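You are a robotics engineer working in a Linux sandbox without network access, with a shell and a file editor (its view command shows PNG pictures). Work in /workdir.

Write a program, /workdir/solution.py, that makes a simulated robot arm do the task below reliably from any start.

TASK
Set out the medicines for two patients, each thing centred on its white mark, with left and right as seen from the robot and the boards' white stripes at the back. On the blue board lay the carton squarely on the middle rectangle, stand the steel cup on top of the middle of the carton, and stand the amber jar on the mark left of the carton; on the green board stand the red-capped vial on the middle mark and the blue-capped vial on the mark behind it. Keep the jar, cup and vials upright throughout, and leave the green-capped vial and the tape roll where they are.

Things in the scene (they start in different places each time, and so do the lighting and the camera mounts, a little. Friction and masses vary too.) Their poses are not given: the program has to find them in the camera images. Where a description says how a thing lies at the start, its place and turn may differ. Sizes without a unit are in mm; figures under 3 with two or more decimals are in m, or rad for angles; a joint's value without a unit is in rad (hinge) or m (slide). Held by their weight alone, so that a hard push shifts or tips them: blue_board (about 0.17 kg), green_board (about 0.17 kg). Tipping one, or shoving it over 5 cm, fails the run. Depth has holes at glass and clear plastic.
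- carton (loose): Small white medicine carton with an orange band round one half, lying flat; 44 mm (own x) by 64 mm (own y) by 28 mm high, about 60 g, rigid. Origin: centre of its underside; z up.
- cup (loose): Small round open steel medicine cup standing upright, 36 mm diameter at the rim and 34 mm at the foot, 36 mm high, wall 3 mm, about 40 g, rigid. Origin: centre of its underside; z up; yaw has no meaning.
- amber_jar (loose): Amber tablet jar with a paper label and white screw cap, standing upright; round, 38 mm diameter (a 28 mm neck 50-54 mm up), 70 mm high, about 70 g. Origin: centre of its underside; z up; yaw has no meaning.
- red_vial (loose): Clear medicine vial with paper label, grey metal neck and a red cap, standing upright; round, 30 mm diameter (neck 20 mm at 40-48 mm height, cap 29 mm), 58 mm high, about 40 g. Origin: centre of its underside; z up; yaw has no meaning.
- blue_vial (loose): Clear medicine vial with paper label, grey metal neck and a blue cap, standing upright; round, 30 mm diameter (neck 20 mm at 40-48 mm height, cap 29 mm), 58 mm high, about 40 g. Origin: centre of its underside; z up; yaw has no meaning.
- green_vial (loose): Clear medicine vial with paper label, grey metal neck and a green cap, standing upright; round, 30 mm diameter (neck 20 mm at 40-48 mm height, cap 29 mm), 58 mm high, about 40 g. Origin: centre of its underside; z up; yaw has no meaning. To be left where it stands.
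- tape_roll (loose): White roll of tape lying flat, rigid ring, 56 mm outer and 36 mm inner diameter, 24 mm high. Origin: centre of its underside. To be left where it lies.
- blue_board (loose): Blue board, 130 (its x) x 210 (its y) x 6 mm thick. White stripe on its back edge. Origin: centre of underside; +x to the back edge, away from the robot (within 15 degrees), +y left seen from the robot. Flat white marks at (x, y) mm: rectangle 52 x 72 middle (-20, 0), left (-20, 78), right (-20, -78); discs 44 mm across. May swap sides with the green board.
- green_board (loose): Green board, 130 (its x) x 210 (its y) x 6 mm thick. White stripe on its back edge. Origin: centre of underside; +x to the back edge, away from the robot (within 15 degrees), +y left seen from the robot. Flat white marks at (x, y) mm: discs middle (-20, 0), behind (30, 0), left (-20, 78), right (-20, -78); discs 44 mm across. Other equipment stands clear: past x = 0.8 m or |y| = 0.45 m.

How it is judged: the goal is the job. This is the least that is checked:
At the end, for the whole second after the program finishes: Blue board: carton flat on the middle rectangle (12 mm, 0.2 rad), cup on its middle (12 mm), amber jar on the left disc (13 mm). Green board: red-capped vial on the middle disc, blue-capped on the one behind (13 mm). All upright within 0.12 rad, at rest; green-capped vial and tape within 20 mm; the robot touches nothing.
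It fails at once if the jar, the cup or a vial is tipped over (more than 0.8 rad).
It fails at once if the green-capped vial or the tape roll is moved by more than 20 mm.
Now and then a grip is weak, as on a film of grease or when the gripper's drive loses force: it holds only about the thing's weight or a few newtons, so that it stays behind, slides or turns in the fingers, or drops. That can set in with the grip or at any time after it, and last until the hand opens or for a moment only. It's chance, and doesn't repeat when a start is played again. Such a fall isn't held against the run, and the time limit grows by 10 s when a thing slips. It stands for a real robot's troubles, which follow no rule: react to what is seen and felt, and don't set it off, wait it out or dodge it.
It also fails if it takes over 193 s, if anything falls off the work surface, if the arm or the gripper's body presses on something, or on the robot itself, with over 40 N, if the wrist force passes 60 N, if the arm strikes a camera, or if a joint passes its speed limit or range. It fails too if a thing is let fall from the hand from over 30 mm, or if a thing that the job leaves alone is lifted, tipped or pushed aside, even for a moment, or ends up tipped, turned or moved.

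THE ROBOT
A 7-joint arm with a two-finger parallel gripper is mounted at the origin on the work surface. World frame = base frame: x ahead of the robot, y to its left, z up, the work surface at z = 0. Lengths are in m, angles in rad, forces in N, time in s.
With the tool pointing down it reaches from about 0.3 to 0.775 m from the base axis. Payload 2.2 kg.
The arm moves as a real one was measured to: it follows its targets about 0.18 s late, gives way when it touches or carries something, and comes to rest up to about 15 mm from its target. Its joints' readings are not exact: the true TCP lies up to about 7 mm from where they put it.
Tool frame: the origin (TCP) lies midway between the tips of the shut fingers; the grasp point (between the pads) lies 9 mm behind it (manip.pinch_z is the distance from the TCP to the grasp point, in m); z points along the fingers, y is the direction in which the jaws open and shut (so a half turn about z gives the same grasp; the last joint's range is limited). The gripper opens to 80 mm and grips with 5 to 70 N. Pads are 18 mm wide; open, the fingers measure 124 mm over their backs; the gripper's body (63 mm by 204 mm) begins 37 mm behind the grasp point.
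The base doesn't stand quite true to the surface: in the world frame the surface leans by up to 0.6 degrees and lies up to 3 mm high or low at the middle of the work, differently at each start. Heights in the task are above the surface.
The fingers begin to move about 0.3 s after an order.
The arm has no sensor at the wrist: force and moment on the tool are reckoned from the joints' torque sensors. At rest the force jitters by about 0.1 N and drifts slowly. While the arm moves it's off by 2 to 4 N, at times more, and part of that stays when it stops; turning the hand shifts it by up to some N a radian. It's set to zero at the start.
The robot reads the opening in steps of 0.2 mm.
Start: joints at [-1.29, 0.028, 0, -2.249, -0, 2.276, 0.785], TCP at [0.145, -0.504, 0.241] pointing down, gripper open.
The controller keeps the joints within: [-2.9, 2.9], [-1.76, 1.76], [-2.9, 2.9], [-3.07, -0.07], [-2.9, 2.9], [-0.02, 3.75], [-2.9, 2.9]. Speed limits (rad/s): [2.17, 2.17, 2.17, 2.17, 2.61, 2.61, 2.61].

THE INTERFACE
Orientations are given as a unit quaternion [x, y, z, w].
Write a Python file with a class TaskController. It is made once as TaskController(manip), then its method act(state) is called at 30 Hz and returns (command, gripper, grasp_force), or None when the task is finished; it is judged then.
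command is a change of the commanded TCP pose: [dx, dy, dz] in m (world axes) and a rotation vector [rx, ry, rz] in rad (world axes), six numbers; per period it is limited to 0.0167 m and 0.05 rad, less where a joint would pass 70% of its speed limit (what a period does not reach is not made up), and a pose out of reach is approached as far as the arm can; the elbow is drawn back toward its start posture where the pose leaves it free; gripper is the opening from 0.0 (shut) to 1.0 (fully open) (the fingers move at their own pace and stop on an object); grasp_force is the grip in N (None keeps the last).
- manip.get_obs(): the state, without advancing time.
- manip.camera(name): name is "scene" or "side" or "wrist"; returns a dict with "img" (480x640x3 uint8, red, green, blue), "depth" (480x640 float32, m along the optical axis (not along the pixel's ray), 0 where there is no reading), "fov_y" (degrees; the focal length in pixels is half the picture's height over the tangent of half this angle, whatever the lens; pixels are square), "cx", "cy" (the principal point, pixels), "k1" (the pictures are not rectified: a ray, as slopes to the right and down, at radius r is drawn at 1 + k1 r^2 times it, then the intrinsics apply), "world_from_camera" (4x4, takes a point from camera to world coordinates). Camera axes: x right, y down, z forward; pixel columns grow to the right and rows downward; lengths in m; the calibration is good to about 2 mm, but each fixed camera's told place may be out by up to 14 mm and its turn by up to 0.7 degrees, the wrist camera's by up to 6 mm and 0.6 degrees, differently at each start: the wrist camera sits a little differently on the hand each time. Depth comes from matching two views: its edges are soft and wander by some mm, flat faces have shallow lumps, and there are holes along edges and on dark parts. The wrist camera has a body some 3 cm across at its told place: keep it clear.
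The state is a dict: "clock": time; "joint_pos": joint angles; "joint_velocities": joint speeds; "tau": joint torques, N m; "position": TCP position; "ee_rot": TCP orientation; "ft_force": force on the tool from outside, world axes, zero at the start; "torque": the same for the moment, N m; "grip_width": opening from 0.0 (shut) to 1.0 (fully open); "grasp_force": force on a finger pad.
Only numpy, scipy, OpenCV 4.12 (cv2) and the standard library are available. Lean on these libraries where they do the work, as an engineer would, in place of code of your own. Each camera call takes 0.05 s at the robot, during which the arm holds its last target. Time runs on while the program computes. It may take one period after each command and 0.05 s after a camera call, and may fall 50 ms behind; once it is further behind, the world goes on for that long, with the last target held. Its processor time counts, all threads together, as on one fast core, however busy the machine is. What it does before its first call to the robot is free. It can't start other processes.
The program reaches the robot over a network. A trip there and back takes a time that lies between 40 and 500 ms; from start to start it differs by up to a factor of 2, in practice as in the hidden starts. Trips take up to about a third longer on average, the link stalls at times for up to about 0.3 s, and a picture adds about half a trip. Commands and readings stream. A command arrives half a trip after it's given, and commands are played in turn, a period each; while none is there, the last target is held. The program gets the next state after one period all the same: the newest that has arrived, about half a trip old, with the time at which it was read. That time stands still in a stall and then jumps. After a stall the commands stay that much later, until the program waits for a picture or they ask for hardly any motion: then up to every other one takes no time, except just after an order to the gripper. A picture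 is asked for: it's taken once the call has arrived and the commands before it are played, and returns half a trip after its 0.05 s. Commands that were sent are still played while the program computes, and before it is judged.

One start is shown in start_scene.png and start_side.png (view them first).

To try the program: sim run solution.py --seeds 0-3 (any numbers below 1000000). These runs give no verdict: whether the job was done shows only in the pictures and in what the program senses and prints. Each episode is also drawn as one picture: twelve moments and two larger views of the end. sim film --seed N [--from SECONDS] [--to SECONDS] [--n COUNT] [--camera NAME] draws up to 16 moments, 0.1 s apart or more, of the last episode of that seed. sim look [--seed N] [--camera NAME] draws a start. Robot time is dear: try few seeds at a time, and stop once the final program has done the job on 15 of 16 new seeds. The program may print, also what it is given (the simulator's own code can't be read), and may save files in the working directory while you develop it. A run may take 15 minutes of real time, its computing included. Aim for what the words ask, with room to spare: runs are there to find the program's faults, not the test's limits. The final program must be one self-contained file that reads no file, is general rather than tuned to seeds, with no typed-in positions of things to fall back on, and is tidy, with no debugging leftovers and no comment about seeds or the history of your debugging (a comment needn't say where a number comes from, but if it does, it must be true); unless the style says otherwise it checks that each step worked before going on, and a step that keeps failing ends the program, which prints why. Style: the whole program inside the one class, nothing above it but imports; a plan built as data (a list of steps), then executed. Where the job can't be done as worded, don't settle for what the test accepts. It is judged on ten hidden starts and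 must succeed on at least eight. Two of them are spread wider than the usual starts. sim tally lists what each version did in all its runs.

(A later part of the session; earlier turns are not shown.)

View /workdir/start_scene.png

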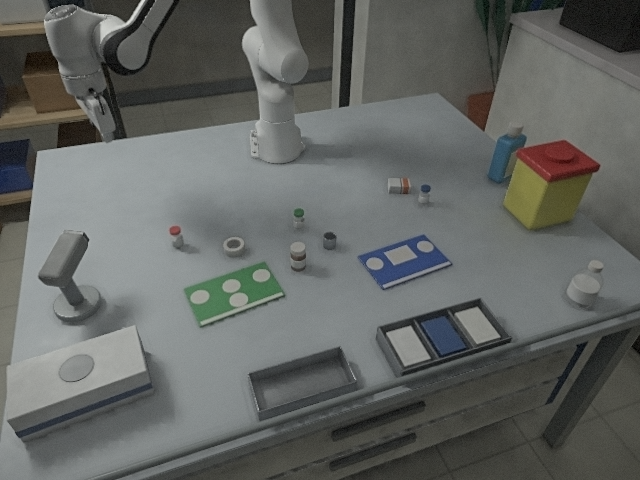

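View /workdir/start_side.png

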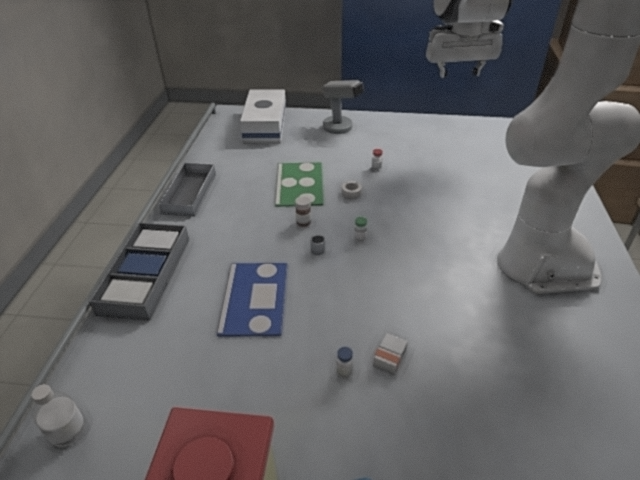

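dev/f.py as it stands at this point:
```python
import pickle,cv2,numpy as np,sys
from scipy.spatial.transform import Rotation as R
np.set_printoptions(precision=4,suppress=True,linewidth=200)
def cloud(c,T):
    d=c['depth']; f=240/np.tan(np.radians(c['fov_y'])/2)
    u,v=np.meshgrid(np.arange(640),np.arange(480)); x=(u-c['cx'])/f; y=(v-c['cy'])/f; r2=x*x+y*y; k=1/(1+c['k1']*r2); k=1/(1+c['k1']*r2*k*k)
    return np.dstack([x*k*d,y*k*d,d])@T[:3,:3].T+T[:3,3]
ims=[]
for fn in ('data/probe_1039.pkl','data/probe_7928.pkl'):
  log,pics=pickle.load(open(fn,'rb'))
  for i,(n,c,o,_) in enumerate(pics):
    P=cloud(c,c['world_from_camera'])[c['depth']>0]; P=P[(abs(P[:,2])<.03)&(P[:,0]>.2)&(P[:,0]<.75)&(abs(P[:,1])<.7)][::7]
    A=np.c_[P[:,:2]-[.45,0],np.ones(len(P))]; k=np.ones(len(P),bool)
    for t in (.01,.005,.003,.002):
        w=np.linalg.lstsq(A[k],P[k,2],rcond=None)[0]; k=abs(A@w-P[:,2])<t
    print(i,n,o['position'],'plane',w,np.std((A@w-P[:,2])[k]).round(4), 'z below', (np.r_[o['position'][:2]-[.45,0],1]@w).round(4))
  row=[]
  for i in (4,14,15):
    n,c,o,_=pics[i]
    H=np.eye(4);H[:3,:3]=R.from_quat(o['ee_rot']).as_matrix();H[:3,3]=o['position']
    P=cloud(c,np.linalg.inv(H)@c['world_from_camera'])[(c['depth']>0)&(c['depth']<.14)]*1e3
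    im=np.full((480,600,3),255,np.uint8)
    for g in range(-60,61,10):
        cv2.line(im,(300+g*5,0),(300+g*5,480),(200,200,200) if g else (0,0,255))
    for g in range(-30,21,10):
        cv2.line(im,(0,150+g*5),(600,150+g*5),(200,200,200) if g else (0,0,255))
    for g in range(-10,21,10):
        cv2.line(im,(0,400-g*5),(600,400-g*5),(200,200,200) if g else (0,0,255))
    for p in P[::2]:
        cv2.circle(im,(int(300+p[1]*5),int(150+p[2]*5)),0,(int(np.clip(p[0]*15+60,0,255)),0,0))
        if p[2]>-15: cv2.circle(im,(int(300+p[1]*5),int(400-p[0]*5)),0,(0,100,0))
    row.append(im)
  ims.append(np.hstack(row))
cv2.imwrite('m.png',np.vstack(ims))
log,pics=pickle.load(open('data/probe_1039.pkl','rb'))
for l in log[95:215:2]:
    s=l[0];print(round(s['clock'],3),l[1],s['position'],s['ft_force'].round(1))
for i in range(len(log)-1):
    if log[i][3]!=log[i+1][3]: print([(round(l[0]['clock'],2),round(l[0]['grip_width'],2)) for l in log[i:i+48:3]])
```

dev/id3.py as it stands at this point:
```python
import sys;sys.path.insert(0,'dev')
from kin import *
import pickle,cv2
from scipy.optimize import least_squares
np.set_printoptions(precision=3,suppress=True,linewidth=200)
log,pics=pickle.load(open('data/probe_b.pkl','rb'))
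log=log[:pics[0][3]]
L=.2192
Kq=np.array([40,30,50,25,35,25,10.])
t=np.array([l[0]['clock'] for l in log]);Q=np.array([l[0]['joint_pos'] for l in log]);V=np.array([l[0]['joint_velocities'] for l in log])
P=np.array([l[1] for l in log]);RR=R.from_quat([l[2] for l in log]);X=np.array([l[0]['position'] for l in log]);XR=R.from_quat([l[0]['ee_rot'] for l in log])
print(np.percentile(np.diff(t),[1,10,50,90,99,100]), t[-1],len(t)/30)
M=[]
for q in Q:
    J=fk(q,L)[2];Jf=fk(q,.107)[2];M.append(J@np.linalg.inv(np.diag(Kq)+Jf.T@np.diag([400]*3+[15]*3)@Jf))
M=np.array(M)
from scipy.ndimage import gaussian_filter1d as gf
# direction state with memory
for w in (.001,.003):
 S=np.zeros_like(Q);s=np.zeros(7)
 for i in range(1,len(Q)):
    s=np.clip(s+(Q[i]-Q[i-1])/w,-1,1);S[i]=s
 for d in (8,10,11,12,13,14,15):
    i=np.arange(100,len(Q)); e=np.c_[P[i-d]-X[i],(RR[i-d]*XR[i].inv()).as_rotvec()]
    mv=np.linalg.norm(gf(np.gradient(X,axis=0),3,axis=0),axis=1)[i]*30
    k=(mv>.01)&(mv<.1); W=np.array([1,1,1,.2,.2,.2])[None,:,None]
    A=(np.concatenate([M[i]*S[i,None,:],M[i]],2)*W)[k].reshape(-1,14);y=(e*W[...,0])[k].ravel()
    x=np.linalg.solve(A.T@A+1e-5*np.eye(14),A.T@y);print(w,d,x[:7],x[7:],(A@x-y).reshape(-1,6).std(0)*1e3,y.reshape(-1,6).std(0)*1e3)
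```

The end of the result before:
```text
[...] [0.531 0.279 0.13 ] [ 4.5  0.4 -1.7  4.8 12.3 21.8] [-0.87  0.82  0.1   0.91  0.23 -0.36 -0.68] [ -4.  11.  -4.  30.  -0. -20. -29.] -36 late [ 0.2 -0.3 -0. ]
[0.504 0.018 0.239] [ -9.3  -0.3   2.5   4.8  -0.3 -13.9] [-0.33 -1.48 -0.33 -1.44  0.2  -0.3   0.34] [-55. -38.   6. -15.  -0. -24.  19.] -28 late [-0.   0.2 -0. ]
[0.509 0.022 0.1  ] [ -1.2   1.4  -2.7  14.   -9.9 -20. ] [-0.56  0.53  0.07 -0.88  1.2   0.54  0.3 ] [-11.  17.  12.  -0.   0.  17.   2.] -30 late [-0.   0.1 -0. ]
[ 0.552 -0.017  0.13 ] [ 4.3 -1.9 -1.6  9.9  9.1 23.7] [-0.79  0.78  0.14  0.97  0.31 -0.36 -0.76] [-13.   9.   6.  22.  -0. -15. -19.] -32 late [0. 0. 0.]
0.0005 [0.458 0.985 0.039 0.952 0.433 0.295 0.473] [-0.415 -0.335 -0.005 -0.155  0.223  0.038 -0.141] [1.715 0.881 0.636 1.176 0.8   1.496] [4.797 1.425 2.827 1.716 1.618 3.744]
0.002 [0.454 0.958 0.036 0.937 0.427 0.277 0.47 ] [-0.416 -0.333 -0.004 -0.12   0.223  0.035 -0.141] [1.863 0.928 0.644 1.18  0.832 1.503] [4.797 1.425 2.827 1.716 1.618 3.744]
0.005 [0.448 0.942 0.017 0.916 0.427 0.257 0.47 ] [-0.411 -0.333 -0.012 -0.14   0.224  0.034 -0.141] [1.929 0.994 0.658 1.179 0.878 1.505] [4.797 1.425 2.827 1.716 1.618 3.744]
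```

```bash
cd /workdir; cat > solution.py <<'E'
import itertools
from collections import deque
from types import SimpleNamespace

import cv2
import numpy as np
from scipy.optimize import least_squares
from scipy.spatial import cKDTree
from scipy.spatial.transform import Rotation


class TaskController:
    """Sets out two patients' medicines on their boards, guided by the wrist camera.

    Units are m, rad, s and N. A hand pose is [x, y, z, yaw, pitch] of the TCP; with
    pitch 0 the fingers point down. "Height" means above the work surface. Whatever
    takes robot time is a generator that yields one command per control period.
    """

    class Retry(Exception):
        """A step did not work this time; the message says why."""

    # ------------------------------------------------------------------ the job

    PLAN = [
        {"do": "calibrate"},
        {"do": "survey"},
        {"do": "move", "thing": "blue_vial", "board": "green", "mark": "behind"},
        {"do": "move", "thing": "red_vial", "board": "green", "mark": "middle"},
        {"do": "move", "thing": "carton", "board": "blue", "mark": "middle"},
        {"do": "move", "thing": "amber_jar", "board": "blue", "mark": "left"},
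        {"do": "move", "thing": "cup", "board": "blue", "mark": "middle", "on": "carton"},
        {"do": "inspect"},
    ]
    ATTEMPTS = 5
    TIME_LIMIT = 193.0
    PLACED_WITHIN = 0.006
    SQUARE_WITHIN = 0.08

    # size: own x, own y, height; depths: how far below the top the fingertips may grip.
    VIAL = {"size": (0.030, 0.030, 0.058), "depths": (0.027, 0.014)}
    THINGS = {
        "carton": {"size": (0.044, 0.064, 0.028), "depths": (0.019, 0.012), "box": True},
        "cup": {"size": (0.036, 0.036, 0.036), "depths": (0.020, 0.012), "hollow": True},
        "amber_jar": {"size": (0.038, 0.038, 0.070), "depths": (0.029, 0.016)},
        "red_vial": {**VIAL, "colour": "red"},
        "blue_vial": {**VIAL, "colour": "blue"},
        "green_vial": {**VIAL, "colour": "green"},
        "tape_roll": {"size": (0.056, 0.056, 0.024), "hollow": True},
    }
    BOARD_SIZE = np.array([0.130, 0.210])
    BOARD_TOP = 0.006
    # Marks as centre x, centre y, and half sizes (rectangle) or radius (disc).
    SIDE_MARKS = {"left": (-0.020, 0.078, 0.022), "right": (-0.020, -0.078, 0.022)}
    MARKS = {
        "blue": {"middle": (-0.020, 0.0, 0.026, 0.036), **SIDE_MARKS},
        "green": {"middle": (-0.020, 0.0, 0.022), "behind": (0.030, 0.0, 0.022), **SIDE_MARKS},
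    }
    WORK_X, WORK_Y = (0.2, 0.8), 0.45
    # Hand positions from which the wrist camera covers the work area: first and second pass.
    SURVEYS = (
        [(0.45, -0.25, 0.36), (0.66, -0.17, 0.36), (0.66, 0.17, 0.36), (0.45, 0.25, 0.36),
         (0.47, 0.0, 0.36)],
        [(0.55, 0.12, 0.30), (0.55, 0.33, 0.32), (0.36, 0.30, 0.32), (0.38, 0.10, 0.30),
         (0.38, -0.10, 0.30), (0.36, -0.30, 0.32), (0.55, -0.33, 0.32), (0.55, -0.12, 0.30),
         (0.70, 0.0, 0.34)],
    )

    # ---------------------------------------------------------------- the robot

    RATE = 30
    STROKE = 0.080
    GRIP_FORCE = 25.0
    HOVER = 0.125          # TCP height at which the empty hand clears every loose thing
    CARRY = 0.040          # height of a carried thing's underside on a free route
    YAW_RANGE = 1.9        # of the hand, either side of pointing away from the base
    ROOMY, TIGHT = 0.010, 0.002
    # Modified Denavit-Hartenberg rows (a, d, alpha in quarter turns).
    LINKS = ((0, 0.333, 0), (0, 0, -1), (0, 0.316, 1), (0.0825, 0, 1),
             (-0.0825, 0.384, -1), (0, 0, 1), (0.088, 0, 1))
    FLANGE, TOOL = 0.107, 0.2192
    # Spring and joint-friction model that accounts for where the arm comes to rest.
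    JOINT_STIFFNESS = np.diag([40.0, 30, 50, 25, 35, 25, 10])
    FLANGE_STIFFNESS = np.diag([400.0, 400, 400, 15, 15, 15])
    FRICTION = np.array([0.40, 0.92, 0.12, 1.10, 0.48, 0.42, 0.48])
    FRICTION_BIAS = np.array([-0.30, -0.36, -0.05, -0.22, 0.10, 0.09, -0.19])
    # Tool-frame x of the fingers' front face, and z of that face's lower edge.
    FINGER_FRONT, FINGER_EDGE = 0.009, -0.0045

    def __init__(self, manip):
        cv2.setNumThreads(1)
        self.manip = manip
        self.rng = np.random.default_rng(0)
        self.state = None
        self.history = deque(maxlen=40)
        self.rays = {}
        self.trips = deque([0.25], maxlen=7)
        self.mount_told = None
        self.mount_shift = np.zeros(3)
        self.things, self.boards = {}, {}
        self.equipment = np.empty((0, 3))
        self.floor = 0.0
        self.opening = self.STROKE
        self.ref = self.sent_position = self.sent_rotation = None
        self.sliding = np.zeros(7)
        self.trim = np.zeros(6)
        self.offset = np.zeros(6)
        self.program = self._execute()

    def act(self, state):
        self.state = state
        if not self.history or state["clock"] > self.history[-1]["clock"]:
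            self.history.append(state)
        command = next(self.program, None)
        if command is None:
            return None
        return command, self.opening / self.STROKE, self.GRIP_FORCE

    # ------------------------------------------------------- executing the plan

    def _execute(self):
        self.sent_position = np.array(self.state["position"], float)
        self.sent_rotation = Rotation.from_quat(self.state["ee_rot"])
        forward = self.sent_rotation.apply([1, 0, 0])
        self.ref = np.r_[self.sent_position, np.arctan2(forward[1], forward[0]), 0.0]
        self.todo = list(self.PLAN)
        failures = [0] * len(self.PLAN)
        while self.todo:
            step = self._next_step()
            label = f"{step['do']} {step.get('thing', '')}".strip()
            try:
                yield from getattr(self, "_" + step["do"])(step)
            except self.Retry as reason:
                self._say(f"{label}: {reason}")
                failures[self.PLAN.index(step)] += 1
                if max(failures) >= self.ATTEMPTS:
                    self._say(f"giving up: '{label}' failed {self.ATTEMPTS} times ({reason})")
                    return
            else:
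                self.todo.remove(step)
        self._say("the medicines are set out")

    def _next_step(self):
        """The first step in the plan, unless a later move has more room for the hand."""
        moves = list(itertools.takewhile(lambda step: step["do"] == "move", self.todo))
        waiting = {step["thing"] for step in moves}
        ready = [step for step in moves if step.get("on") not in waiting]
        for step in ready:
            if step["thing"] not in self.things or self._choose_grasp(step).room >= self.ROOMY:
                return step
        return max(ready, key=lambda s: self._choose_grasp(s).room) if ready else self.todo[0]

    def _say(self, text):
        print(f"[{self.state['clock']:6.1f} s] {text}")

    def _calibrate(self, step):
        """Finds how the wrist camera really sits, from where it sees the open fingers."""
        yield from self._rest()
        shot = self._shoot("wrist")
        hand = np.eye(4)
        hand[:3, :3] = Rotation.from_quat(self.state["ee_rot"]).as_matrix()
        hand[:3, 3] = self.state["position"]
        self.mount_told = np.linalg.inv(hand) @ shot["world_from_camera"]
        points = self._cloud("wrist", shot, self.mount_told)
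        points = points[(shot["depth"] > 0) & (shot["depth"] < 0.14)]
        shifts = []
        for side in (-1, 1):
            x, y, z = points[points[:, 1] * side > 0].T
            if len(x) < 500:
                raise self.Retry("the wrist camera does not see the fingers")
            front = np.median(x[x > np.percentile(x, 90) - 0.002])
            edge = np.percentile(z[abs(x - front) < 0.001], 98)
            face = (abs(x - front) < 0.001) & (z > edge - 0.010)
            inner = side * np.percentile(side * y[face], 3)
            shifts.append([self.FINGER_FRONT - front, -inner, self.FINGER_EDGE - edge])
        self.mount_shift = np.mean(shifts, axis=0)
        if np.linalg.norm(self.mount_shift) > 0.012:
            raise self.Retry("the fingers are not seen where they should be")

    def _survey(self, step):
        """Maps the boards, the loose things and the equipment round the work area."""
        yield from self._search(set(self.THINGS), whole_pass=True)
        self._map_equipment()

    def _search(self, names, whole_pass=False):
        best = {}
        for stations in self.SURVEYS:
            for station in stations:
                yield from self._go([*station, 0.0, 0.0], speed=0.45)
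                yield from self._rest(0.03)
                view = self._look()
                self._spot_boards(view)
                for name, thing in self._spot_things(view).items():
                    if name in names and thing.misfit < best.get(name, np.inf):
                        self.things[name], best[name] = thing, thing.misfit
                missing = sorted(names - set(best)) + sorted(set(self.MARKS) - set(self.boards))
                if not missing and not whole_pass:
                    return
            if not missing:
                return
        raise self.Retry("cannot find " + ", ".join(missing))

    def _move(self, step):
        """Picks a thing up, sets it on its mark and checks the result."""
        name = step["thing"]
        if name not in self.things:
            yield from self._search({name})
        grasp = yield from self._approach(step)
        held = yield from self._pick(name, grasp)
        yield from self._carry(step, grasp, held)
        yield from self._place(step, grasp, held)
        self._check_placed(step, self._look())

    def _inspect(self, step):
        """Looks over both boards and puts whatever is out of place back on the list."""
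        faults = []
        for colour in sorted(self.boards, key=lambda c: abs(self.boards[c].xy[1] - self.ref[1])):
            board = self.boards[colour]
            yield from self._go([*(board.xy - [0.025, 0]), self.floor + 0.20, board.yaw, 0.0])
            yield from self._rest()
            view = self._look()
            for move in self.PLAN:
                if move.get("board") == colour:
                    try:
                        self._check_placed(move, view, slack=1.5)
                    except self.Retry as reason:
                        faults.append((move, str(reason)))
        if faults:
            self.todo[:0] = [move for move, _ in faults]
            raise self.Retry("; ".join(reason for _, reason in faults))

    def _check_placed(self, step, view, slack=1.0):
        name = step["thing"]
        self._refine_board(step["board"], view)
        seen = self._spot_things(view)
        self.things.update(seen)
        if name not in seen:
            self.things.pop(name, None)
            raise self.Retry(f"{name} is not standing on its mark")
        xy, yaw, _ = self._goal(step)
        off = np.linalg.norm(seen[name].xy - xy)
        askew = abs(self._wrap(seen[name].yaw - yaw, np.pi)) if self.THINGS[name].get("box") else 0
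        if off > self.PLACED_WITHIN * slack or askew > self.SQUARE_WITHIN * slack:
            raise self.Retry(f"{name} is {off * 1e3:.1f} mm and {askew:.2f} rad off")
        self._say(f"{name} is in place, {off * 1e3:.1f} mm and {askew:.2f} rad off")

    def _goal(self, step):
        """Place, turn and height of the spot that a move's thing is to stand on."""
        board = self.boards[step["board"]]
        if step.get("on") in self.things:
            below = self.things[step["on"]]
            return below.xy, board.yaw, self.BOARD_TOP + self.THINGS[step["on"]]["size"][2]
        mark = self.MARKS[step["board"]][step["mark"]][:2]
        return board.xy + self._turn(mark, board.yaw), board.yaw, self.BOARD_TOP

    # ----------------------------------------------------------- pick and place

    def _approach(self, step):
        """Hovers over a thing and measures it again from close by; returns the grasp."""
        name = step["thing"]
        grasp = self._choose_grasp(step)
        for _ in range(3):
            self.opening = grasp.opening
            yield from self._go([*self.things[name].xy, self.floor + self.HOVER, grasp.yaw, 0.0])
            yield from self._rest()
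            seen = self._spot_things(self._look())
            self.things.update(seen)
            if name not in seen:
                del self.things[name]
                raise self.Retry("it is not where it was last seen")
            grasp = self._choose_grasp(step, self.ref[3])
            if (np.linalg.norm(seen[name].xy - self.ref[:2]) < 0.02
                    and abs(grasp.yaw - self.ref[3]) < 0.3):
                break
        if grasp.room < self.TIGHT:
            raise self.Retry("there is no room for the hand")
        return grasp

    def _pick(self, name, grasp):
        """Grips and lifts a thing; returns how it sits in the hand."""
        thing = self.things[name]
        pose = np.r_[thing.xy, self.floor + grasp.height, grasp.yaw, 0.0]
        yield from self._set_fingers(grasp.opening)
        above = pose + [0, 0, grasp.depth + 0.015, 0, 0]
        if grasp.room < self.ROOMY:
            yield from self._go([*pose[:2], self.floor + 0.09, *pose[3:]], speed=0.12)
            yield from self._settle(0.002)
        else:
            yield from self._go(above, speed=0.15)
        yield from self._go(pose, speed=0.10)
        yield from self._settle(0.002)
        yield from self._set_fingers(0.0)
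        if abs(self._width() - grasp.width) > 0.005:
            width = self._width()
            yield from self._let_go(grasp.opening)
            raise self.Retry(f"the fingers closed to {width * 1e3:.0f} mm")
        yield from self._go(pose + [0, 0, self.CARRY, 0, 0], speed=0.10)
        yield from self._rest(0.02)
        held = self._in_hand(name, grasp, self._look())
        if held is None:
            yield from self._let_go(grasp.opening, rise_first=True)
            raise self.Retry("it stayed behind when the hand rose")
        if abs(held.top + grasp.depth) > 0.005 or abs(held.pitch) > 0.12:
            yield from self._set_down(name, grasp, held, thing.xy, grasp.yaw, thing.base)
            raise self.Retry("it slipped in the fingers and was put back")
        return held

    def _carry(self, step, grasp, held):
        """Carries the held thing to just over its goal, and stops if it is lost."""
        name = step["thing"]
        xy, _, base = self._goal(step)
        end = self._hand_pose(name, held, xy, grasp.place_yaw, max(self.CARRY, base + 0.025))
        width = self._width()
        for path in self._route(step, grasp, end):
            stopped = yield from self._follow(path, 0.22, lambda: self._width() < width - 0.008)
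            if stopped:
                yield from self._lost(name, grasp)
        yield from self._rest()

    def _place(self, step, grasp, held):
        name = step["thing"]
        view = self._look()
        held = self._in_hand(name, grasp, view)
        if held is None:
            yield from self._lost(name, grasp)
        planned_yaw = self.boards[step["board"]].yaw
        self._refine_board(step["board"], view)
        xy, yaw, base = self._goal(step)
        yield from self._set_down(name, grasp, held, xy, grasp.place_yaw + yaw - planned_yaw, base)

    def _set_down(self, name, grasp, held, xy, yaw, base):
        """Centres the held thing just over a spot, presses it on lightly and lets go."""
        pose = self._hand_pose(name, held, xy, yaw, base)
        yield from self._go(pose + [0, 0, 0.007, 0, 0], speed=0.08)
        yield from self._settle(0.0015)
        yield from self._go(pose - [0, 0, 0.002, 0, 0], speed=0.03)
        yield from self._rest()
        self.things[name].xy, self.things[name].base = np.array(xy), base
        yield from self._let_go(grasp.release)

    def _let_go(self, opening, rise_first=False):
        if not rise_first:
            yield from self._set_fingers(opening)
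        height = max(self.ref[2], self.floor + self.HOVER)
        yield from self._go([*self.ref[:2], height, self.ref[3], 0.0], speed=0.15)
        yield from self._set_fingers(opening)
        yield from self._rest()

    def _lost(self, name, grasp):
        self.things[name].xy = np.array(self.state["position"][:2])
        yield from self._let_go(grasp.opening, rise_first=True)
        raise self.Retry("it dropped from the fingers")

    def _hand_pose(self, name, held, xy, yaw, base):
        """The hand pose that stands the held thing upright at xy, its underside at base."""
        pose = np.r_[0, 0, 0, yaw, -held.pitch]
        top = np.r_[xy, self.floor + base + self.THINGS[name]["size"][2]]
        pose[:3] = top - self._rotation(pose).apply([held.x, 0, held.top])
        return pose

    # ------------------------------------------------- keeping clear of things

    def _choose_grasp(self, step, near_yaw=None):
        """The grip and release with most room for the hand, and little turning."""
        name = step["thing"]
        spec, thing = self.THINGS[name], self.things[name]
        goal, goal_yaw, base = self._goal(step)
        obstacles = self._obstacles({name})
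        best = None
        for across in (0, 1) if spec.get("box") else (0,):
            width = spec["size"][across]
            if spec.get("box"):
                turns = np.pi * (np.arange(-2, 3) + (1 - across) / 2)
            else:
                turns = np.radians(np.arange(-180, 181, 10))
            for rank, depth in enumerate(spec["depths"]):
                rise = spec["size"][2] - depth
                pick = self._best_yaw(thing.xy, thing.base + rise, thing.yaw + turns, width,
                                      obstacles, near_yaw)
                put = self._best_yaw(goal, base + rise, goal_yaw + turns, width, obstacles, None)
                score = pick.score + put.score - 0.004 * (rank + across)
                if best is None or score > best.score:
                    best = SimpleNamespace(
                        score=score, room=min(pick.room, put.room), yaw=pick.yaw,
                        place_yaw=put.yaw, opening=pick.opening, release=put.opening,
                        width=width, length=spec["size"][1 - across], depth=depth,
                        height=thing.base + rise)
        return best

    def _best_yaw(self, xy, height, yaws, width, obstacles, near_yaw):
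        outward = np.arctan2(xy[1], xy[0])
        yaws = yaws[abs(yaws - outward) <= self.YAW_RANGE]
        poses = np.c_[np.tile([*xy, height], (len(yaws), 1)), yaws]
        turning = abs(yaws - (outward if near_yaw is None else near_yaw))
        options = []
        for gap in (0.014, 0.010, 0.006):
            opening = min(width + 2 * gap, self.STROKE)
            room = self._room(poses, opening, obstacles)
            gap = (opening - width) / 2
            score = (np.minimum(room, 0.018) + np.minimum(room, 0.006) * 2 + 0.7 * gap
                     - 0.002 * turning)
            i = np.argmax(score)
            options.append(SimpleNamespace(score=score[i], room=min(room[i], gap + 0.003),
                                           yaw=yaws[i], opening=opening))
        return max(options, key=lambda option: option.score)

    def _obstacles(self, without):
        """Points (x, y, height) round the top of everything that stands about."""
        points = [self.equipment]
        angles = np.linspace(0, 2 * np.pi, 24, endpoint=False)
        circle = np.c_[np.cos(angles), np.sin(angles)]
        square = circle / abs(circle).max(axis=1, keepdims=True)
        for name, thing in self.things.items():
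            if name not in without:
                spec = self.THINGS[name]
                outline = (square if spec.get("box") else circle) * spec["size"][:2] / 2
                outline = thing.xy + self._turn(np.vstack([outline, [0, 0]]), thing.yaw)
                points.append(np.c_[outline, np.full(len(outline), thing.base + spec["size"][2])])
        return np.vstack(points)

    def _room(self, poses, opening, obstacles, load=None):
        """Distance to the nearest obstacle for each (x, y, height, yaw) of the hand.

        load is the half length, half width and reach below the TCP of a held thing.
        """
        # Parts of the hand: centre x, half x, half y, underside above the TCP.
        parts = [(0, 0.010, opening / 2 + 0.016, 0.0), (0, 0.012, opening / 2 + 0.022, 0.012),
                 (0, 0.032, 0.102, 0.045), (0.060, 0.032, 0.020, 0.074), (0, 0.09, 0.09, 0.13)]
        if load is not None:
            parts.append((0, load[0], load[1], -load[2]))
        near = cKDTree(poses[:, :2]).query(obstacles[:, :2])[0] < 0.16
        delta = (obstacles[near] - poses[:, None, :3]).astype(np.float32)
        cos, sin = np.float32([np.cos(poses[:, 3:4]), np.sin(poses[:, 3:4])])
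        x = delta[..., 0] * cos + delta[..., 1] * sin
        y = abs(delta[..., 1] * cos - delta[..., 0] * sin)
        room = np.full(len(poses), 0.05)
        for centre, half_x, half_y, underside in parts:
            gaps = np.stack([abs(x - centre) - half_x, y - half_y, underside - delta[..., 2]])
            distance = np.linalg.norm(np.maximum(gaps, 0), axis=0) + np.minimum(gaps.max(0), 0)
            room = np.minimum(room, distance.min(axis=1, initial=0.05))
        return room

    def _route(self, step, grasp, end):
        """Paths to the end pose: low and round the other things if possible, else over them."""
        start = self.ref.copy()
        obstacles = self._obstacles({step["thing"], step.get("on")})
        load = (grasp.length / 2, grasp.width / 2, 0.2)
        u = np.linspace(0, 1, 41)[:, None]
        level = max(start[2], end[2])
        straight = start + (end - start) * u
        straight[:, 2] = start[2] + (end[2] - start[2]) * np.minimum(2 * u[:, 0], 1)
        chord = end[:2] - start[:2]
        sideways = self._turn(chord, np.pi / 2) / max(np.linalg.norm(chord), 0.05)
        bends = itertools.product((0, 0.06, -0.06, 0.14, -0.14, 0.24, -0.24, 0.36, -0.36), repeat=2)
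        for first, second in sorted(bends, key=lambda bend: bend[0] ** 2 + bend[1] ** 2):
            path = straight.copy()
            path[:, :2] += 3 * u * (1 - u) * ((1 - u) * first + u * second) * sideways
            reach = np.linalg.norm(path[:, :2], axis=1)
            if reach.min() < min(0.32, reach[0]) or reach.max() > max(0.72, reach[0], reach[-1]):
                continue
            room = self._room(path[:, :4] - [0, 0, self.floor, 0], grasp.width, obstacles, load)
            from_ends = np.linalg.norm(path[:, None, :2] - path[[0, -1], :2], axis=2)
            needed = np.minimum(0.022, (room[[0, -1]] - 0.002 + 0.15 * from_ends).min(axis=1))
            if np.all(room >= np.maximum(needed, 0.006)):
                return [path]
        hang = self.THINGS[step["thing"]]["size"][2] - grasp.depth
        straight[:, 2] = max(level, self.floor + 0.10 + hang)
        return [np.array([start, straight[0]]), straight, np.array([straight[-1], end])]

    # --------------------------------------------------------------- perception

    def _shoot(self, camera):
        before = self.manip.get_obs()["clock"]
        shot = self.manip.camera(camera)
        self.state = self.manip.get_obs()
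        self.trips.append(self.state["clock"] - before)
        return shot

    def _cloud(self, camera, shot, pose):
        if camera not in self.rays:
            focal = 240 / np.tan(np.radians(shot["fov_y"]) / 2)
            matrix = np.array([[focal, 0, shot["cx"]], [0, focal, shot["cy"]], [0, 0, 1]])
            pixels = np.dstack(np.meshgrid(np.arange(640), np.arange(480))).astype(np.float32)
            slopes = cv2.undistortPoints(pixels.reshape(-1, 1, 2), matrix,
                                         np.array([shot["k1"], 0, 0, 0])).reshape(480, 640, 2)
            self.rays[camera] = np.dstack([slopes, np.ones((480, 640), np.float32)]), focal
        return cv2.transform(self.rays[camera][0] * shot["depth"][..., None], pose[:3])

    def _look(self):
        """A wrist picture as points in the world and in the tool frame, with their heights."""
        shot = self._shoot("wrist")
        mount = self.mount_told.copy()
        mount[:3, 3] += self.mount_shift
        hand = shot["world_from_camera"] @ np.linalg.inv(self.mount_told)
        view = SimpleNamespace(img=shot["img"], pose=hand @ mount)
        view.points = self._cloud("wrist", shot, view.pose)
        view.tool = self._cloud("wrist", shot, mount)
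        view.valid = shot["depth"] > 0
        view.area = (shot["depth"] / self.rays["wrist"][1]) ** 2
        hidden = (view.valid & (view.tool[..., 2] < 0.008)).astype(np.uint8)
        hidden[[0, -1]] = hidden[:, [0, -1]] = 1
        view.clear = cv2.dilate(hidden, np.ones((9, 9), np.uint8)) == 0
        view.plane = self._fit_surface(view.points[::6, ::6][(view.valid & view.clear)[::6, ::6]])
        view.height = self._heights(view.points, view.plane)
        self.floor = view.plane @ [*hand[:2, 3], 1]
        return view

    def _fit_surface(self, points):
        """The work surface as z = a x + b y + c, by RANSAC; known boards count as part of it."""
        points = points[abs(points[:, 2]) < 0.035].astype(float)
        if len(points) < 200:
            raise self.Retry("the work surface is not in view")
        for board in self.boards.values():
            points[self._over(board, points[:, :2]), 2] -= self.BOARD_TOP
        design, z = np.c_[points[:, :2], np.ones(len(points))], points[:, 2]
        picks = self.rng.integers(len(points), size=(80, 3))
        planes = (np.linalg.pinv(design[picks]) @ z[picks, None])[..., 0]
        votes = (abs(design[::3] @ planes.T - z[::3, None]) < 0.0013).sum(axis=0)
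        plane = planes[np.argmax(votes * (abs(planes[:, :2]).max(axis=1) < 0.05))]
        for _ in range(2):
            inliers = abs(design @ plane - z) < 0.002
            plane = np.linalg.lstsq(design[inliers], z[inliers], rcond=None)[0]
        return plane

    def _map_equipment(self):
        found = []
        for camera in ("scene", "side"):
            shot = self._shoot(camera)
            points = self._cloud(camera, shot, shot["world_from_camera"])[::3, ::3]
            points = points[shot["depth"][::3, ::3] > 0]
            points[:, 2] = self._heights(points, self._fit_surface(points[::3]))
            x, y, height = points.T
            found.append(points[((x > self.WORK_X[1]) | (abs(y) > self.WORK_Y)) & (x > 0.1)
                                & (x < 0.95) & (abs(y) < 0.6) & (height > 0.03) & (height < 0.4)])
        points = np.vstack(found)
        points = points[np.argsort(-points[:, 2])]
        _, tallest, count = np.unique(np.floor(points[:, :2] / 0.02), axis=0,
                                      return_index=True, return_counts=True)
        self.equipment = points[tallest[count >= 4]] + [0, 0, 0.015]

    def _patches(self, view, pixels, cell=0.002):
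        """Splits flat pixel indices into patches that hang together as seen from above."""
        if len(pixels) < 30:
            return []
        xy = view.points.reshape(-1, 3)[pixels, :2]
        cells = ((xy - xy.min(axis=0)) / cell).astype(int)
        shape = cells.max(axis=0) + 1
        index = np.ravel_multi_index(cells.T, shape)
        cover = np.bincount(index, view.area.ravel()[pixels], shape.prod()) / cell ** 2
        solid = (cover > 0.4).astype(np.uint8)
        joined = cv2.dilate(solid.reshape(shape), np.ones((2, 2), np.uint8))
        _, labels = cv2.connectedComponents(joined)
        labels = labels.ravel() * solid
        large = [k for k, count in enumerate(np.bincount(labels)) if k and count >= 25]
        return [pixels[labels[index] == k] for k in large]

    def _in_work_area(self, view):
        x, y = view.points[..., 0], view.points[..., 1]
        return (view.valid & (view.tool[..., 2] > 0.008) & (x > self.WORK_X[0])
                & (x < self.WORK_X[1]) & (abs(y) < self.WORK_Y))

    def _spot_things(self, view):
        """The loose things whose tops are in full view, by name."""
        points, height = view.points.reshape(-1, 3), view.height.ravel()
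        raised = self._in_work_area(view) & (view.height > 0.016) & (view.height < 0.095)
        queue = self._patches(view, np.flatnonzero(raised))
        seen = {}
        while queue:
            pixels = queue.pop()
            top = np.percentile(height[pixels], 97)
            faces = self._patches(view, pixels[height[pixels] > top - 0.007])
            if not faces:
                continue
            face = max(faces, key=len)
            xy, size, yaw = self._rectangle(points[face, :2])
            rest = (abs(self._turn(points[pixels, :2] - xy, -yaw)) > size / 2 + 0.004).any(axis=1)
            queue += self._patches(view, pixels[rest])
            if not view.clear.ravel()[face].all():
                continue
            name, thing = self._identify(view, face, xy, size, yaw)
            if thing.misfit < (seen[name].misfit if name in seen else 9.0):
                seen[name] = thing
        return seen

    def _identify(self, view, face, xy, size, yaw):
        """The thing that best matches a top face in size, height, hollowness and colour."""
        top = np.percentile(view.height.ravel()[face], 70)
        spread = np.linalg.norm(view.points.reshape(-1, 3)[face, :2] - xy, axis=1)
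        hollow = np.mean(spread < 0.22 * size[0]) < 0.04
        colour = self._colour(view.img.reshape(-1, 3)[face])
        base = self.BOARD_TOP * any(self._over(board, xy) for board in self.boards.values())
        slant = np.linalg.norm(xy - view.pose[:2, 3]) / view.pose[2, 3]
        options = []
        for name, spec in self.THINGS.items():
            stacked = [base + self.THINGS[step["on"]]["size"][2] for step in self.PLAN
                       if step.get("thing") == name and "on" in step]
            for foot in [base] + stacked:
                errors = (np.r_[size, top - foot] - spec["size"]) / [0.005, 0.005, 0.004]
                misfit = (errors @ errors + slant ** 2 + 5 * (hollow != spec.get("hollow", False))
                          + 9 * (colour != spec.get("colour") and not spec.get("box")))
                turn = yaw if spec.get("box") else 0.0
                options.append((name, SimpleNamespace(xy=xy, yaw=turn, base=foot, misfit=misfit)))
        return min(options, key=lambda option: option[1].misfit)

    def _spot_boards(self, view):
        """Finds boards that lie in full view, as low plateaus of the right size and colour."""
        height = cv2.medianBlur(np.where(view.valid, view.height, 0).astype(np.float32), 5)
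        low = self._in_work_area(view) & (height > 0.0035) & (height < 0.009)
        low = cv2.morphologyEx(low.astype(np.uint8), cv2.MORPH_OPEN, np.ones((9, 9), np.uint8))
        for face in self._patches(view, np.flatnonzero(low), cell=0.003):
            xy, size, yaw = self._rectangle(view.points.reshape(-1, 3)[face, :2])
            colour = self._colour(view.img.reshape(-1, 3)[face], least=0.08)
            misfit = abs(size - self.BOARD_SIZE).max()
            known = self.boards.get(colour)
            if colour in self.MARKS and misfit < (known.misfit if known else 0.03):
                self.boards[colour] = SimpleNamespace(xy=xy, yaw=yaw, misfit=misfit)
                if not self._refine_board(colour, view) and known:
                    self.boards[colour] = known

    def _refine_board(self, colour, view):
        """Fits the outlines of a board's marks to the picture's edges; tells if that worked."""
        board = self.boards[colour]
        flat = view.valid & (abs(view.height - self.BOARD_TOP) < 0.003)
        flat = cv2.erode(cv2.medianBlur(flat.astype(np.uint8), 5), np.ones((9, 9), np.uint8)) > 0
        red = cv2.GaussianBlur(view.img[..., 0], (0, 0), 1.2)
        edges = (cv2.Canny(red, 20, 45, L2gradient=True) > 0) & flat & view.clear
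        origin = view.pose[:3, 3]
        rays = self.rays["wrist"][0][edges] @ view.pose[:3, :3].T
        fall = (self._heights(origin, view.plane) - self._heights(origin + rays, view.plane))
        reach = (self._heights(origin, view.plane) - self.BOARD_TOP) / fall
        xy = (origin + rays * reach[:, None])[:, :2]

        def distances(pose, xy):
            local = self._turn(xy - pose[:2], -pose[2])
            each = np.array([np.linalg.norm(local - m[:2], axis=1) - m[2] if len(m) == 3
                             else (abs(local - m[:2]) - m[2:]).max(axis=1)
                             for m in self.MARKS[colour].values()])
            return each[abs(each).argmin(axis=0), np.arange(len(xy))]

        pose = prior = np.r_[board.xy, board.yaw]
        for scale in (0.004, 0.0007):
            local = self._turn(xy - pose[:2], -pose[2])
            near = xy[(abs(distances(pose, xy)) < 4 * scale) & (local[:, 0] < 0.049)]
            if len(near) < 100:
                return False
            near = near[::len(near) // 400 + 1]
            pose = least_squares(lambda p: np.r_[distances(p, near), (p - prior) * [0.1, 0.1, 0.1]],
                                 pose, loss="cauchy", f_scale=scale, x_scale=[1, 1, 10]).x
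        if np.mean(abs(distances(pose, near)) < 0.001) < 0.6:
            return False
        board.xy, board.yaw = pose[:2], pose[2]
        return True

    def _in_hand(self, name, grasp, view):
        """Fits the thing's side view to what is between the fingers; None if it is gone.

        Gives the middle of its top (x and top, in the tool frame) and its pitch.
        """
        if self._width() < grasp.width - 0.012:
            return None
        spec = self.THINGS[name]
        x, y, z = np.moveaxis(view.tool, 2, 0)
        half, tall = grasp.length / 2, spec["size"][2]
        strip = (view.valid & (abs(y) < 0.004) & (abs(x) < half + 0.035) & (z < tall + 0.005)
                 & (view.height > 0.012))
        points = view.tool[strip][:, [0, 2]]
        if len(points) < 200:
            return None
        points = points[::len(points) // 300 + 1]
        corners = [(half, tall), (half, 0), (-half, 0)]
        if spec.get("hollow"):
            inside = half - 0.003
            corners[2:2] = [(inside, 0), (inside, tall - 0.003), (-inside, tall - 0.003),
                            (-inside, 0)]
        outline = cKDTree(np.vstack([np.linspace(a, b, 200) for a, b in zip(corners, corners[1:])]))

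        def distances(pose):
            return outline.query(self._turn(points - pose[:2], pose[2]))[0]

        highest = np.percentile(points[:, 1], 2)
        starts = [[0, -grasp.depth, 0]] + [[0, highest, pitch] for pitch in (-0.4, 0, 0.4)]
        fit = min((least_squares(distances, start, loss="cauchy", f_scale=0.0015,
                                 x_scale=[1, 1, 30], max_nfev=25) for start in starts),
                  key=lambda fit: fit.cost)
        return SimpleNamespace(x=fit.x[0], top=fit.x[1], pitch=fit.x[2])

    # ------------------------------------------------------------------- motion

    def _go(self, pose, speed=0.35):
        return (yield from self._follow(np.array([self.ref, pose], float), speed))

    def _follow(self, path, speed, stop=None):
        """Runs smoothly along a path of poses; returns True if stop() cut it short."""
        steps = np.diff(path, axis=0)
        lengths = np.maximum(np.linalg.norm(steps[:, :3], axis=1),
                             np.linalg.norm(steps[:, 3:], axis=1) * speed / 1.2)
        along = np.r_[0, np.cumsum(lengths + 1e-9)]
        cruise = np.ones(max(1, round(along[-1] / speed * self.RATE)))
        ramp = np.hanning(int(np.clip(along[-1] ** 0.5 * 50, 9, 24)))
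        profile = np.cumsum(np.convolve(cruise, ramp))
        for done in profile / profile[-1] * along[-1]:
            if stop is not None and stop():
                return True
            yield self._command(np.array([np.interp(done, along, axis) for axis in path.T]))
        return False

    def _command(self, pose):
        """One period's command for a new reference pose, with joint friction fed forward."""
        rotation = self._rotation(pose)
        change = np.r_[pose[:3] - self.ref[:3],
                       (rotation * self._rotation(self.ref).inv()).as_rotvec()]
        self.ref = pose
        joints = np.array(self.state["joint_pos"])
        joints = joints + np.linalg.pinv(self._jacobians(joints)[0], 0.02) @ self._error()
        tool, flange = self._jacobians(joints)
        self.sliding = np.clip(self.sliding + np.linalg.pinv(tool) @ change / 0.002, -1, 1)
        stiffness = self.JOINT_STIFFNESS + flange.T @ self.FLANGE_STIFFNESS @ flange
        torque = self.FRICTION * self.sliding + self.FRICTION_BIAS
        self.offset += 0.3 * (tool @ np.linalg.solve(stiffness, torque) + self.trim - self.offset)
        shift = pose[:3] + self.offset[:3] - self.sent_position
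        turn = (Rotation.from_rotvec(self.offset[3:]) * rotation
                * self.sent_rotation.inv()).as_rotvec()
        shift *= 0.0165 / max(np.linalg.norm(shift), 0.0165)
        turn *= 0.049 / max(np.linalg.norm(turn), 0.049)
        self.sent_position = self.sent_position + shift
        self.sent_rotation = Rotation.from_rotvec(turn) * self.sent_rotation
        return np.r_[shift, turn]

    def _error(self):
        actual = Rotation.from_quat(self.state["ee_rot"])
        return np.r_[self.ref[:3] - self.state["position"],
                     (self._rotation(self.ref) * actual.inv()).as_rotvec()]

    def _jacobians(self, joints):
        """The arm's Jacobians at the TCP and at the flange."""
        frame, axes, origins = np.eye(4), [], []
        for (a, d, quarter), angle in zip(self.LINKS, joints):
            c, s, ca, sa = np.cos(angle), np.sin(angle), 1 - abs(quarter), quarter
            frame = frame @ np.array([[c, -s, 0, a], [s * ca, c * ca, -sa, -d * sa],
                                      [s * sa, c * sa, ca, d * ca], [0, 0, 0, 1]])
            axes.append(frame[:3, 2])
            origins.append(frame[:3, 3])
        axes, origins = np.array(axes), np.array(origins)
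        return [np.c_[np.cross(axes, origins[-1] + length * axes[-1] - origins), axes].T
                for length in (self.TOOL, self.FLANGE)]

    def _wait(self, least, most, done):
        """Holds the pose until the orders so far have had `least` s to act and done() is true."""
        start = self.state["clock"] + np.median(self.trips)
        while True:
            yield self._command(self.ref)
            waited = self.state["clock"] - start
            if waited > most or (waited > least and done()):
                return

    def _change(self, key, span):
        """How much a reading has changed over the last `span` seconds."""
        now = self.history[-1]
        then = next((s for s in reversed(self.history) if s["clock"] <= now["clock"] - span),
                    self.history[0])
        return np.linalg.norm(np.subtract(now[key], then[key]))

    def _rest(self, speed=0.006):
        yield from self._wait(0.2, 1.5, lambda: self._change("position", 0.12) < speed * 0.12)

    def _settle(self, tolerance):
        """Lets the arm come to rest and nudges it until it is at the reference pose."""
        yield from self._rest()
        for _ in range(4):
            error = self._error()
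            if (np.linalg.norm(error[:2]) < tolerance and abs(error[2]) < 0.002
                    and np.linalg.norm(error[3:]) < 0.03):
                return
            tool = self._jacobians(self.state["joint_pos"])[0]
            needed = np.linalg.pinv(tool) @ error
            pushing = self.sliding * np.sign(needed) > 0.5
            self.trim += tool @ (needed * np.where(pushing, 1.0, 0.4))
            self.sliding = np.clip(self.sliding + needed / 0.002, -1, 1)
            yield from self._wait(0.45, 1.5, lambda: self._change("position", 0.12) < 0.0005)

    def _width(self):
        return self.state["grip_width"] * self.STROKE

    def _set_fingers(self, opening):
        self.opening = opening
        if opening == 0:
            yield from self._wait(0.5, 2.5, lambda: self._change("grip_width", 0.15) < 0.004
                                  and self.state["grasp_force"] > 0.7 * self.GRIP_FORCE)
        elif abs(self._width() - opening) > 0.002:
            yield from self._wait(0.0, 2.5, lambda: abs(self._width() - opening) < 0.002)

    # ----------------------------------------------------------------- geometry

    def _over(self, board, xy):
        return (abs(self._turn(xy - board.xy, -board.yaw)) < self.BOARD_SIZE / 2).all(axis=-1)

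    @staticmethod
    def _rotation(pose):
        return Rotation.from_euler("ZXY", [pose[3], np.pi, pose[4]])

    @staticmethod
    def _heights(points, plane):
        a, b, c = map(float, plane)
        return points[..., 2] - a * points[..., 0] - b * points[..., 1] - c

    @staticmethod
    def _turn(xy, angle):
        c, s = np.cos(angle), np.sin(angle)
        return np.asarray(xy) @ np.array([[c, s], [-s, c]])

    @staticmethod
    def _wrap(angle, period):
        return (angle + period / 2) % period - period / 2

    @classmethod
    def _rectangle(cls, xy):
        """Centre, sides (short first) and the short side's direction of the tightest rectangle."""
        centre, size, degrees = cv2.minAreaRect(np.float32(xy * 1000))
        yaw = np.radians(degrees + 90 * (size[0] > size[1]))
        return np.array(centre) / 1000, np.sort(size) / 1000, cls._wrap(yaw, np.pi)

    @staticmethod
    def _colour(pixels, least=0.2):
        """Which of red, green and blue stands out in the pixels, if any."""
        mean = np.median(pixels, axis=0)
        if mean.max() - mean.min() < least * mean.max():
            return None
        return ("red", "green", "blue")[np.argmax(mean)]
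E
cat > dev/off.py <<'E'
import sys,pickle,time,numpy as np;sys.path.insert(0,'.')
from solution import TaskController as T
np.set_printoptions(precision=4,suppress=True,linewidth=200)
class M:
    def camera(s,n): return s.c
    def get_obs(s): return s.o
def run(fn,cal,idx,t=None):
    log,pics=pickle.load(open(fn,'rb'))
    if t is None:
        m=M();t=T(m);m.c,m.o=pics[cal][1:3];t.state=m.o
        t._rest=lambda *a:iter(());list(t._calibrate(None));print('shift',t.mount_shift)
    m=t.manip
    for i in idx:
        m.c,m.o=pics[i][1:3];t0=time.process_time();v=t._look();t._spot_boards(v);s=t._spot_things(v)
        r={c:t._refine_board(c,v) for c in t.boards}
        print(i,m.o['position'],'floor %.4f'%t.floor,'%.2fs'%(time.process_time()-t0),r,{c:(b.xy,round(b.yaw,3),round(b.misfit,3)) for c,b in t.boards.items()})
        for n,x in s.items(): print('    ',n,x.xy,round(x.yaw,3),x.base,round(x.misfit,2))
    return t
t=run('data/probe_1039.pkl',2,range(3,14)); run('data/probe_b.pkl',2,range(0,7),t)
run('data/probe_7928.pkl',2,range(3,14))
E
python3 dev/off.py
```

```text
shift [-0.0004 -0.0008 -0.0051]
3 [ 0.4176 -0.2174  0.3195] floor 0.0065 0.07s {} {}
     tape_roll [ 0.4916 -0.3525] 0.0 0.0 0.42
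     amber_jar [ 0.4303 -0.0474] 0.0 0.0 0.67
     red_vial [ 0.3755 -0.2379] 0.0 0.0 1.23
4 [0.4265 0.0011 0.3215] floor 0.0059 0.10s {} {}
     cup [0.514  0.0134] 0.0 0.0 0.44
     amber_jar [ 0.4352 -0.0428] 0.0 0.0 0.68
5 [0.4149 0.2173 0.3197] floor 0.0057 0.06s {} {}
     green_vial [0.4297 0.2535] 0.0 0.0 1.1
     blue_vial [0.3719 0.2958] 0.0 0.0 0.94
6 [0.4216 0.2206 0.1476] floor 0.0055 0.06s {} {}
     green_vial [0.4257 0.2566] 0.0 0.0 0.51
7 [0.5466 0.1491 0.1502] floor 0.0053 0.07s {} {}
8 [ 0.5462 -0.1476  0.151 ] floor 0.0059 0.07s {} {}
     carton [ 0.5575 -0.1058] -0.417 0.0 0.15
9 [ 0.427  -0.1483  0.1479] floor 0.0060 0.05s {} {}
10 [ 0.4267 -0.0005  0.1468] floor 0.0057 0.06s {} {}
     amber_jar [ 0.4347 -0.0386] 0.0 0.0 0.37
11 [0.4272 0.0025 0.1469] floor 0.0057 0.07s {} {}
     cup [0.5116 0.0194] 0.0 0.0 0.5
     amber_jar [ 0.4336 -0.0376] 0.0 0.0 0.57
12 [ 0.4264 -0.0001  0.1463] floor 0.0057 0.06s {} {}
     amber_jar [ 0.4346 -0.0396] 0.0 0.0 0.4
13 [0.4264 0.0024 0.1463] floor 0.0057 0.06s {} {}
     amber_jar [ 0.4349 -0.0383] 0.0 0.0 0.37
0 [0.6158 0.001  0.2005] floor 0.0055 0.15s {'blue': True} {'blue': (array([0.6531, 0.1144]), np.float64(-0.0), np.float64(0.024))}
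     cup [0.5145 0.0146] 0.0 0.0 0.67
1 [0.6559 0.1695 0.2997] floor 0.0052 0.16s {'blue': True} {'blue': (array([0.6567, 0.113 ]), np.float64(-0.006), np.float64(0.0))}
     green_vial [0.4303 0.2513] 0.0 0.0 1.75
2 [ 0.6559 -0.1682  0.3   ] floor 0.0059 0.17s {'blue': True, 'green': True} {'blue': (array([0.6516, 0.1094]), np.float64(-0.005), np.float64(0.0)), 'green': (array([ 0.6559, -0.2808]), np.float64(0.096), np.float64(0.001))}
     carton [ 0.5582 -0.1109] -0.427 0.0 0.3
3 [ 0.6336 -0.1695  0.1272] floor 0.0060 0.15s {'blue': False, 'green': True} {'blue': (array([0.6516, 0.1094]), np.float64(-0.005), np.float64(0.0)), 'green': (array([ 0.6564, -0.276 ]), np.float64(0.102), np.float64(0.001))}
4 [0.6249 0.1493 0.1314] floor 0.0053 0.15s {'blue': True, 'green': False} {'blue': (array([0.6543, 0.1169]), np.float64(0.001), np.float64(0.0)), 'green': (array([ 0.6564, -0.276 ]), np.float64(0.102), np.float64(0.001))}
5 [0.4267 0.0999 0.1164] floor 0.0055 0.06s {'blue': False, 'green': False} {'blue': (array([0.6543, 0.1169]), np.float64(0.001), np.float64(0.0)), 'green': (array([ 0.6564, -0.276 ]), np.float64(0.102), np.float64(0.001))}
6 [0.4149 0.0983 0.033 ] floor 0.0054 0.05s {'blue': False, 'green': False} {'blue': (array([0.6543, 0.1169]), np.float64(0.001), np.float64(0.0)), 'green': (array([ 0.6564, -0.276 ]), np.float64(0.102), np.float64(0.001))}
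shift [0.0026 0.0033 0.0005]
3 [ 0.4176 -0.2175  0.3195] floor 0.0042 0.06s {} {}
     carton [ 0.394  -0.2224] 0.441 0.0 0.11
     green_vial [ 0.3588 -0.0245] 0.0 0.0 1.42
     tape_roll [ 0.2669 -0.1782] 0.0 0.0 1.38
4 [0.4265 0.0011 0.3215] floor 0.0039 0.09s {} {}
     cup [0.4651 0.1011] 0.0 0.0 0.53
     amber_jar [0.4539 0.0262] 0.0 0.0 0.62
     green_vial [ 0.3631 -0.0208] 0.0 0.0 0.98
5 [0.4149 0.2173 0.3197] floor 0.0040 0.07s {} {}
     red_vial [0.4653 0.3356] 0.0 0.0 0.95
     cup [0.4686 0.1065] 0.0 0.0 0.51
6 [0.4216 0.2207 0.1476] floor 0.0034 0.06s {} {}
7 [0.5466 0.1491 0.1502] floor 0.0029 0.10s {} {}
     cup [0.4659 0.1079] 0.0 0.0 0.68
8 [ 0.5463 -0.1476  0.151 ] floor 0.0031 0.06s {} {}
9 [ 0.427  -0.1483  0.1479] floor 0.0035 0.07s {} {}
10 [ 0.4267 -0.0005  0.1468] floor 0.0033 0.06s {} {}
     amber_jar [0.453  0.0317] 0.0 0.0 0.22
     green_vial [ 0.3621 -0.0156] 0.0 0.0 0.94
11 [0.4272 0.0025 0.1469] floor 0.0033 0.06s {} {}
     amber_jar [0.4518 0.033 ] 0.0 0.0 0.48
     green_vial [ 0.3609 -0.0153] 0.0 0.0 0.86
12 [ 0.4264 -0.0001  0.1463] floor 0.0034 0.06s {} {}
     amber_jar [0.4526 0.0303] 0.0 0.0 0.55
     green_vial [ 0.3625 -0.0167] 0.0 0.0 0.63
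13 [0.4264 0.0024 0.1464] floor 0.0033 0.06s {} {}
     amber_jar [0.4536 0.0318] 0.0 0.0 0.38
     green_vial [ 0.3621 -0.0157] 0.0 0.0 0.95
```

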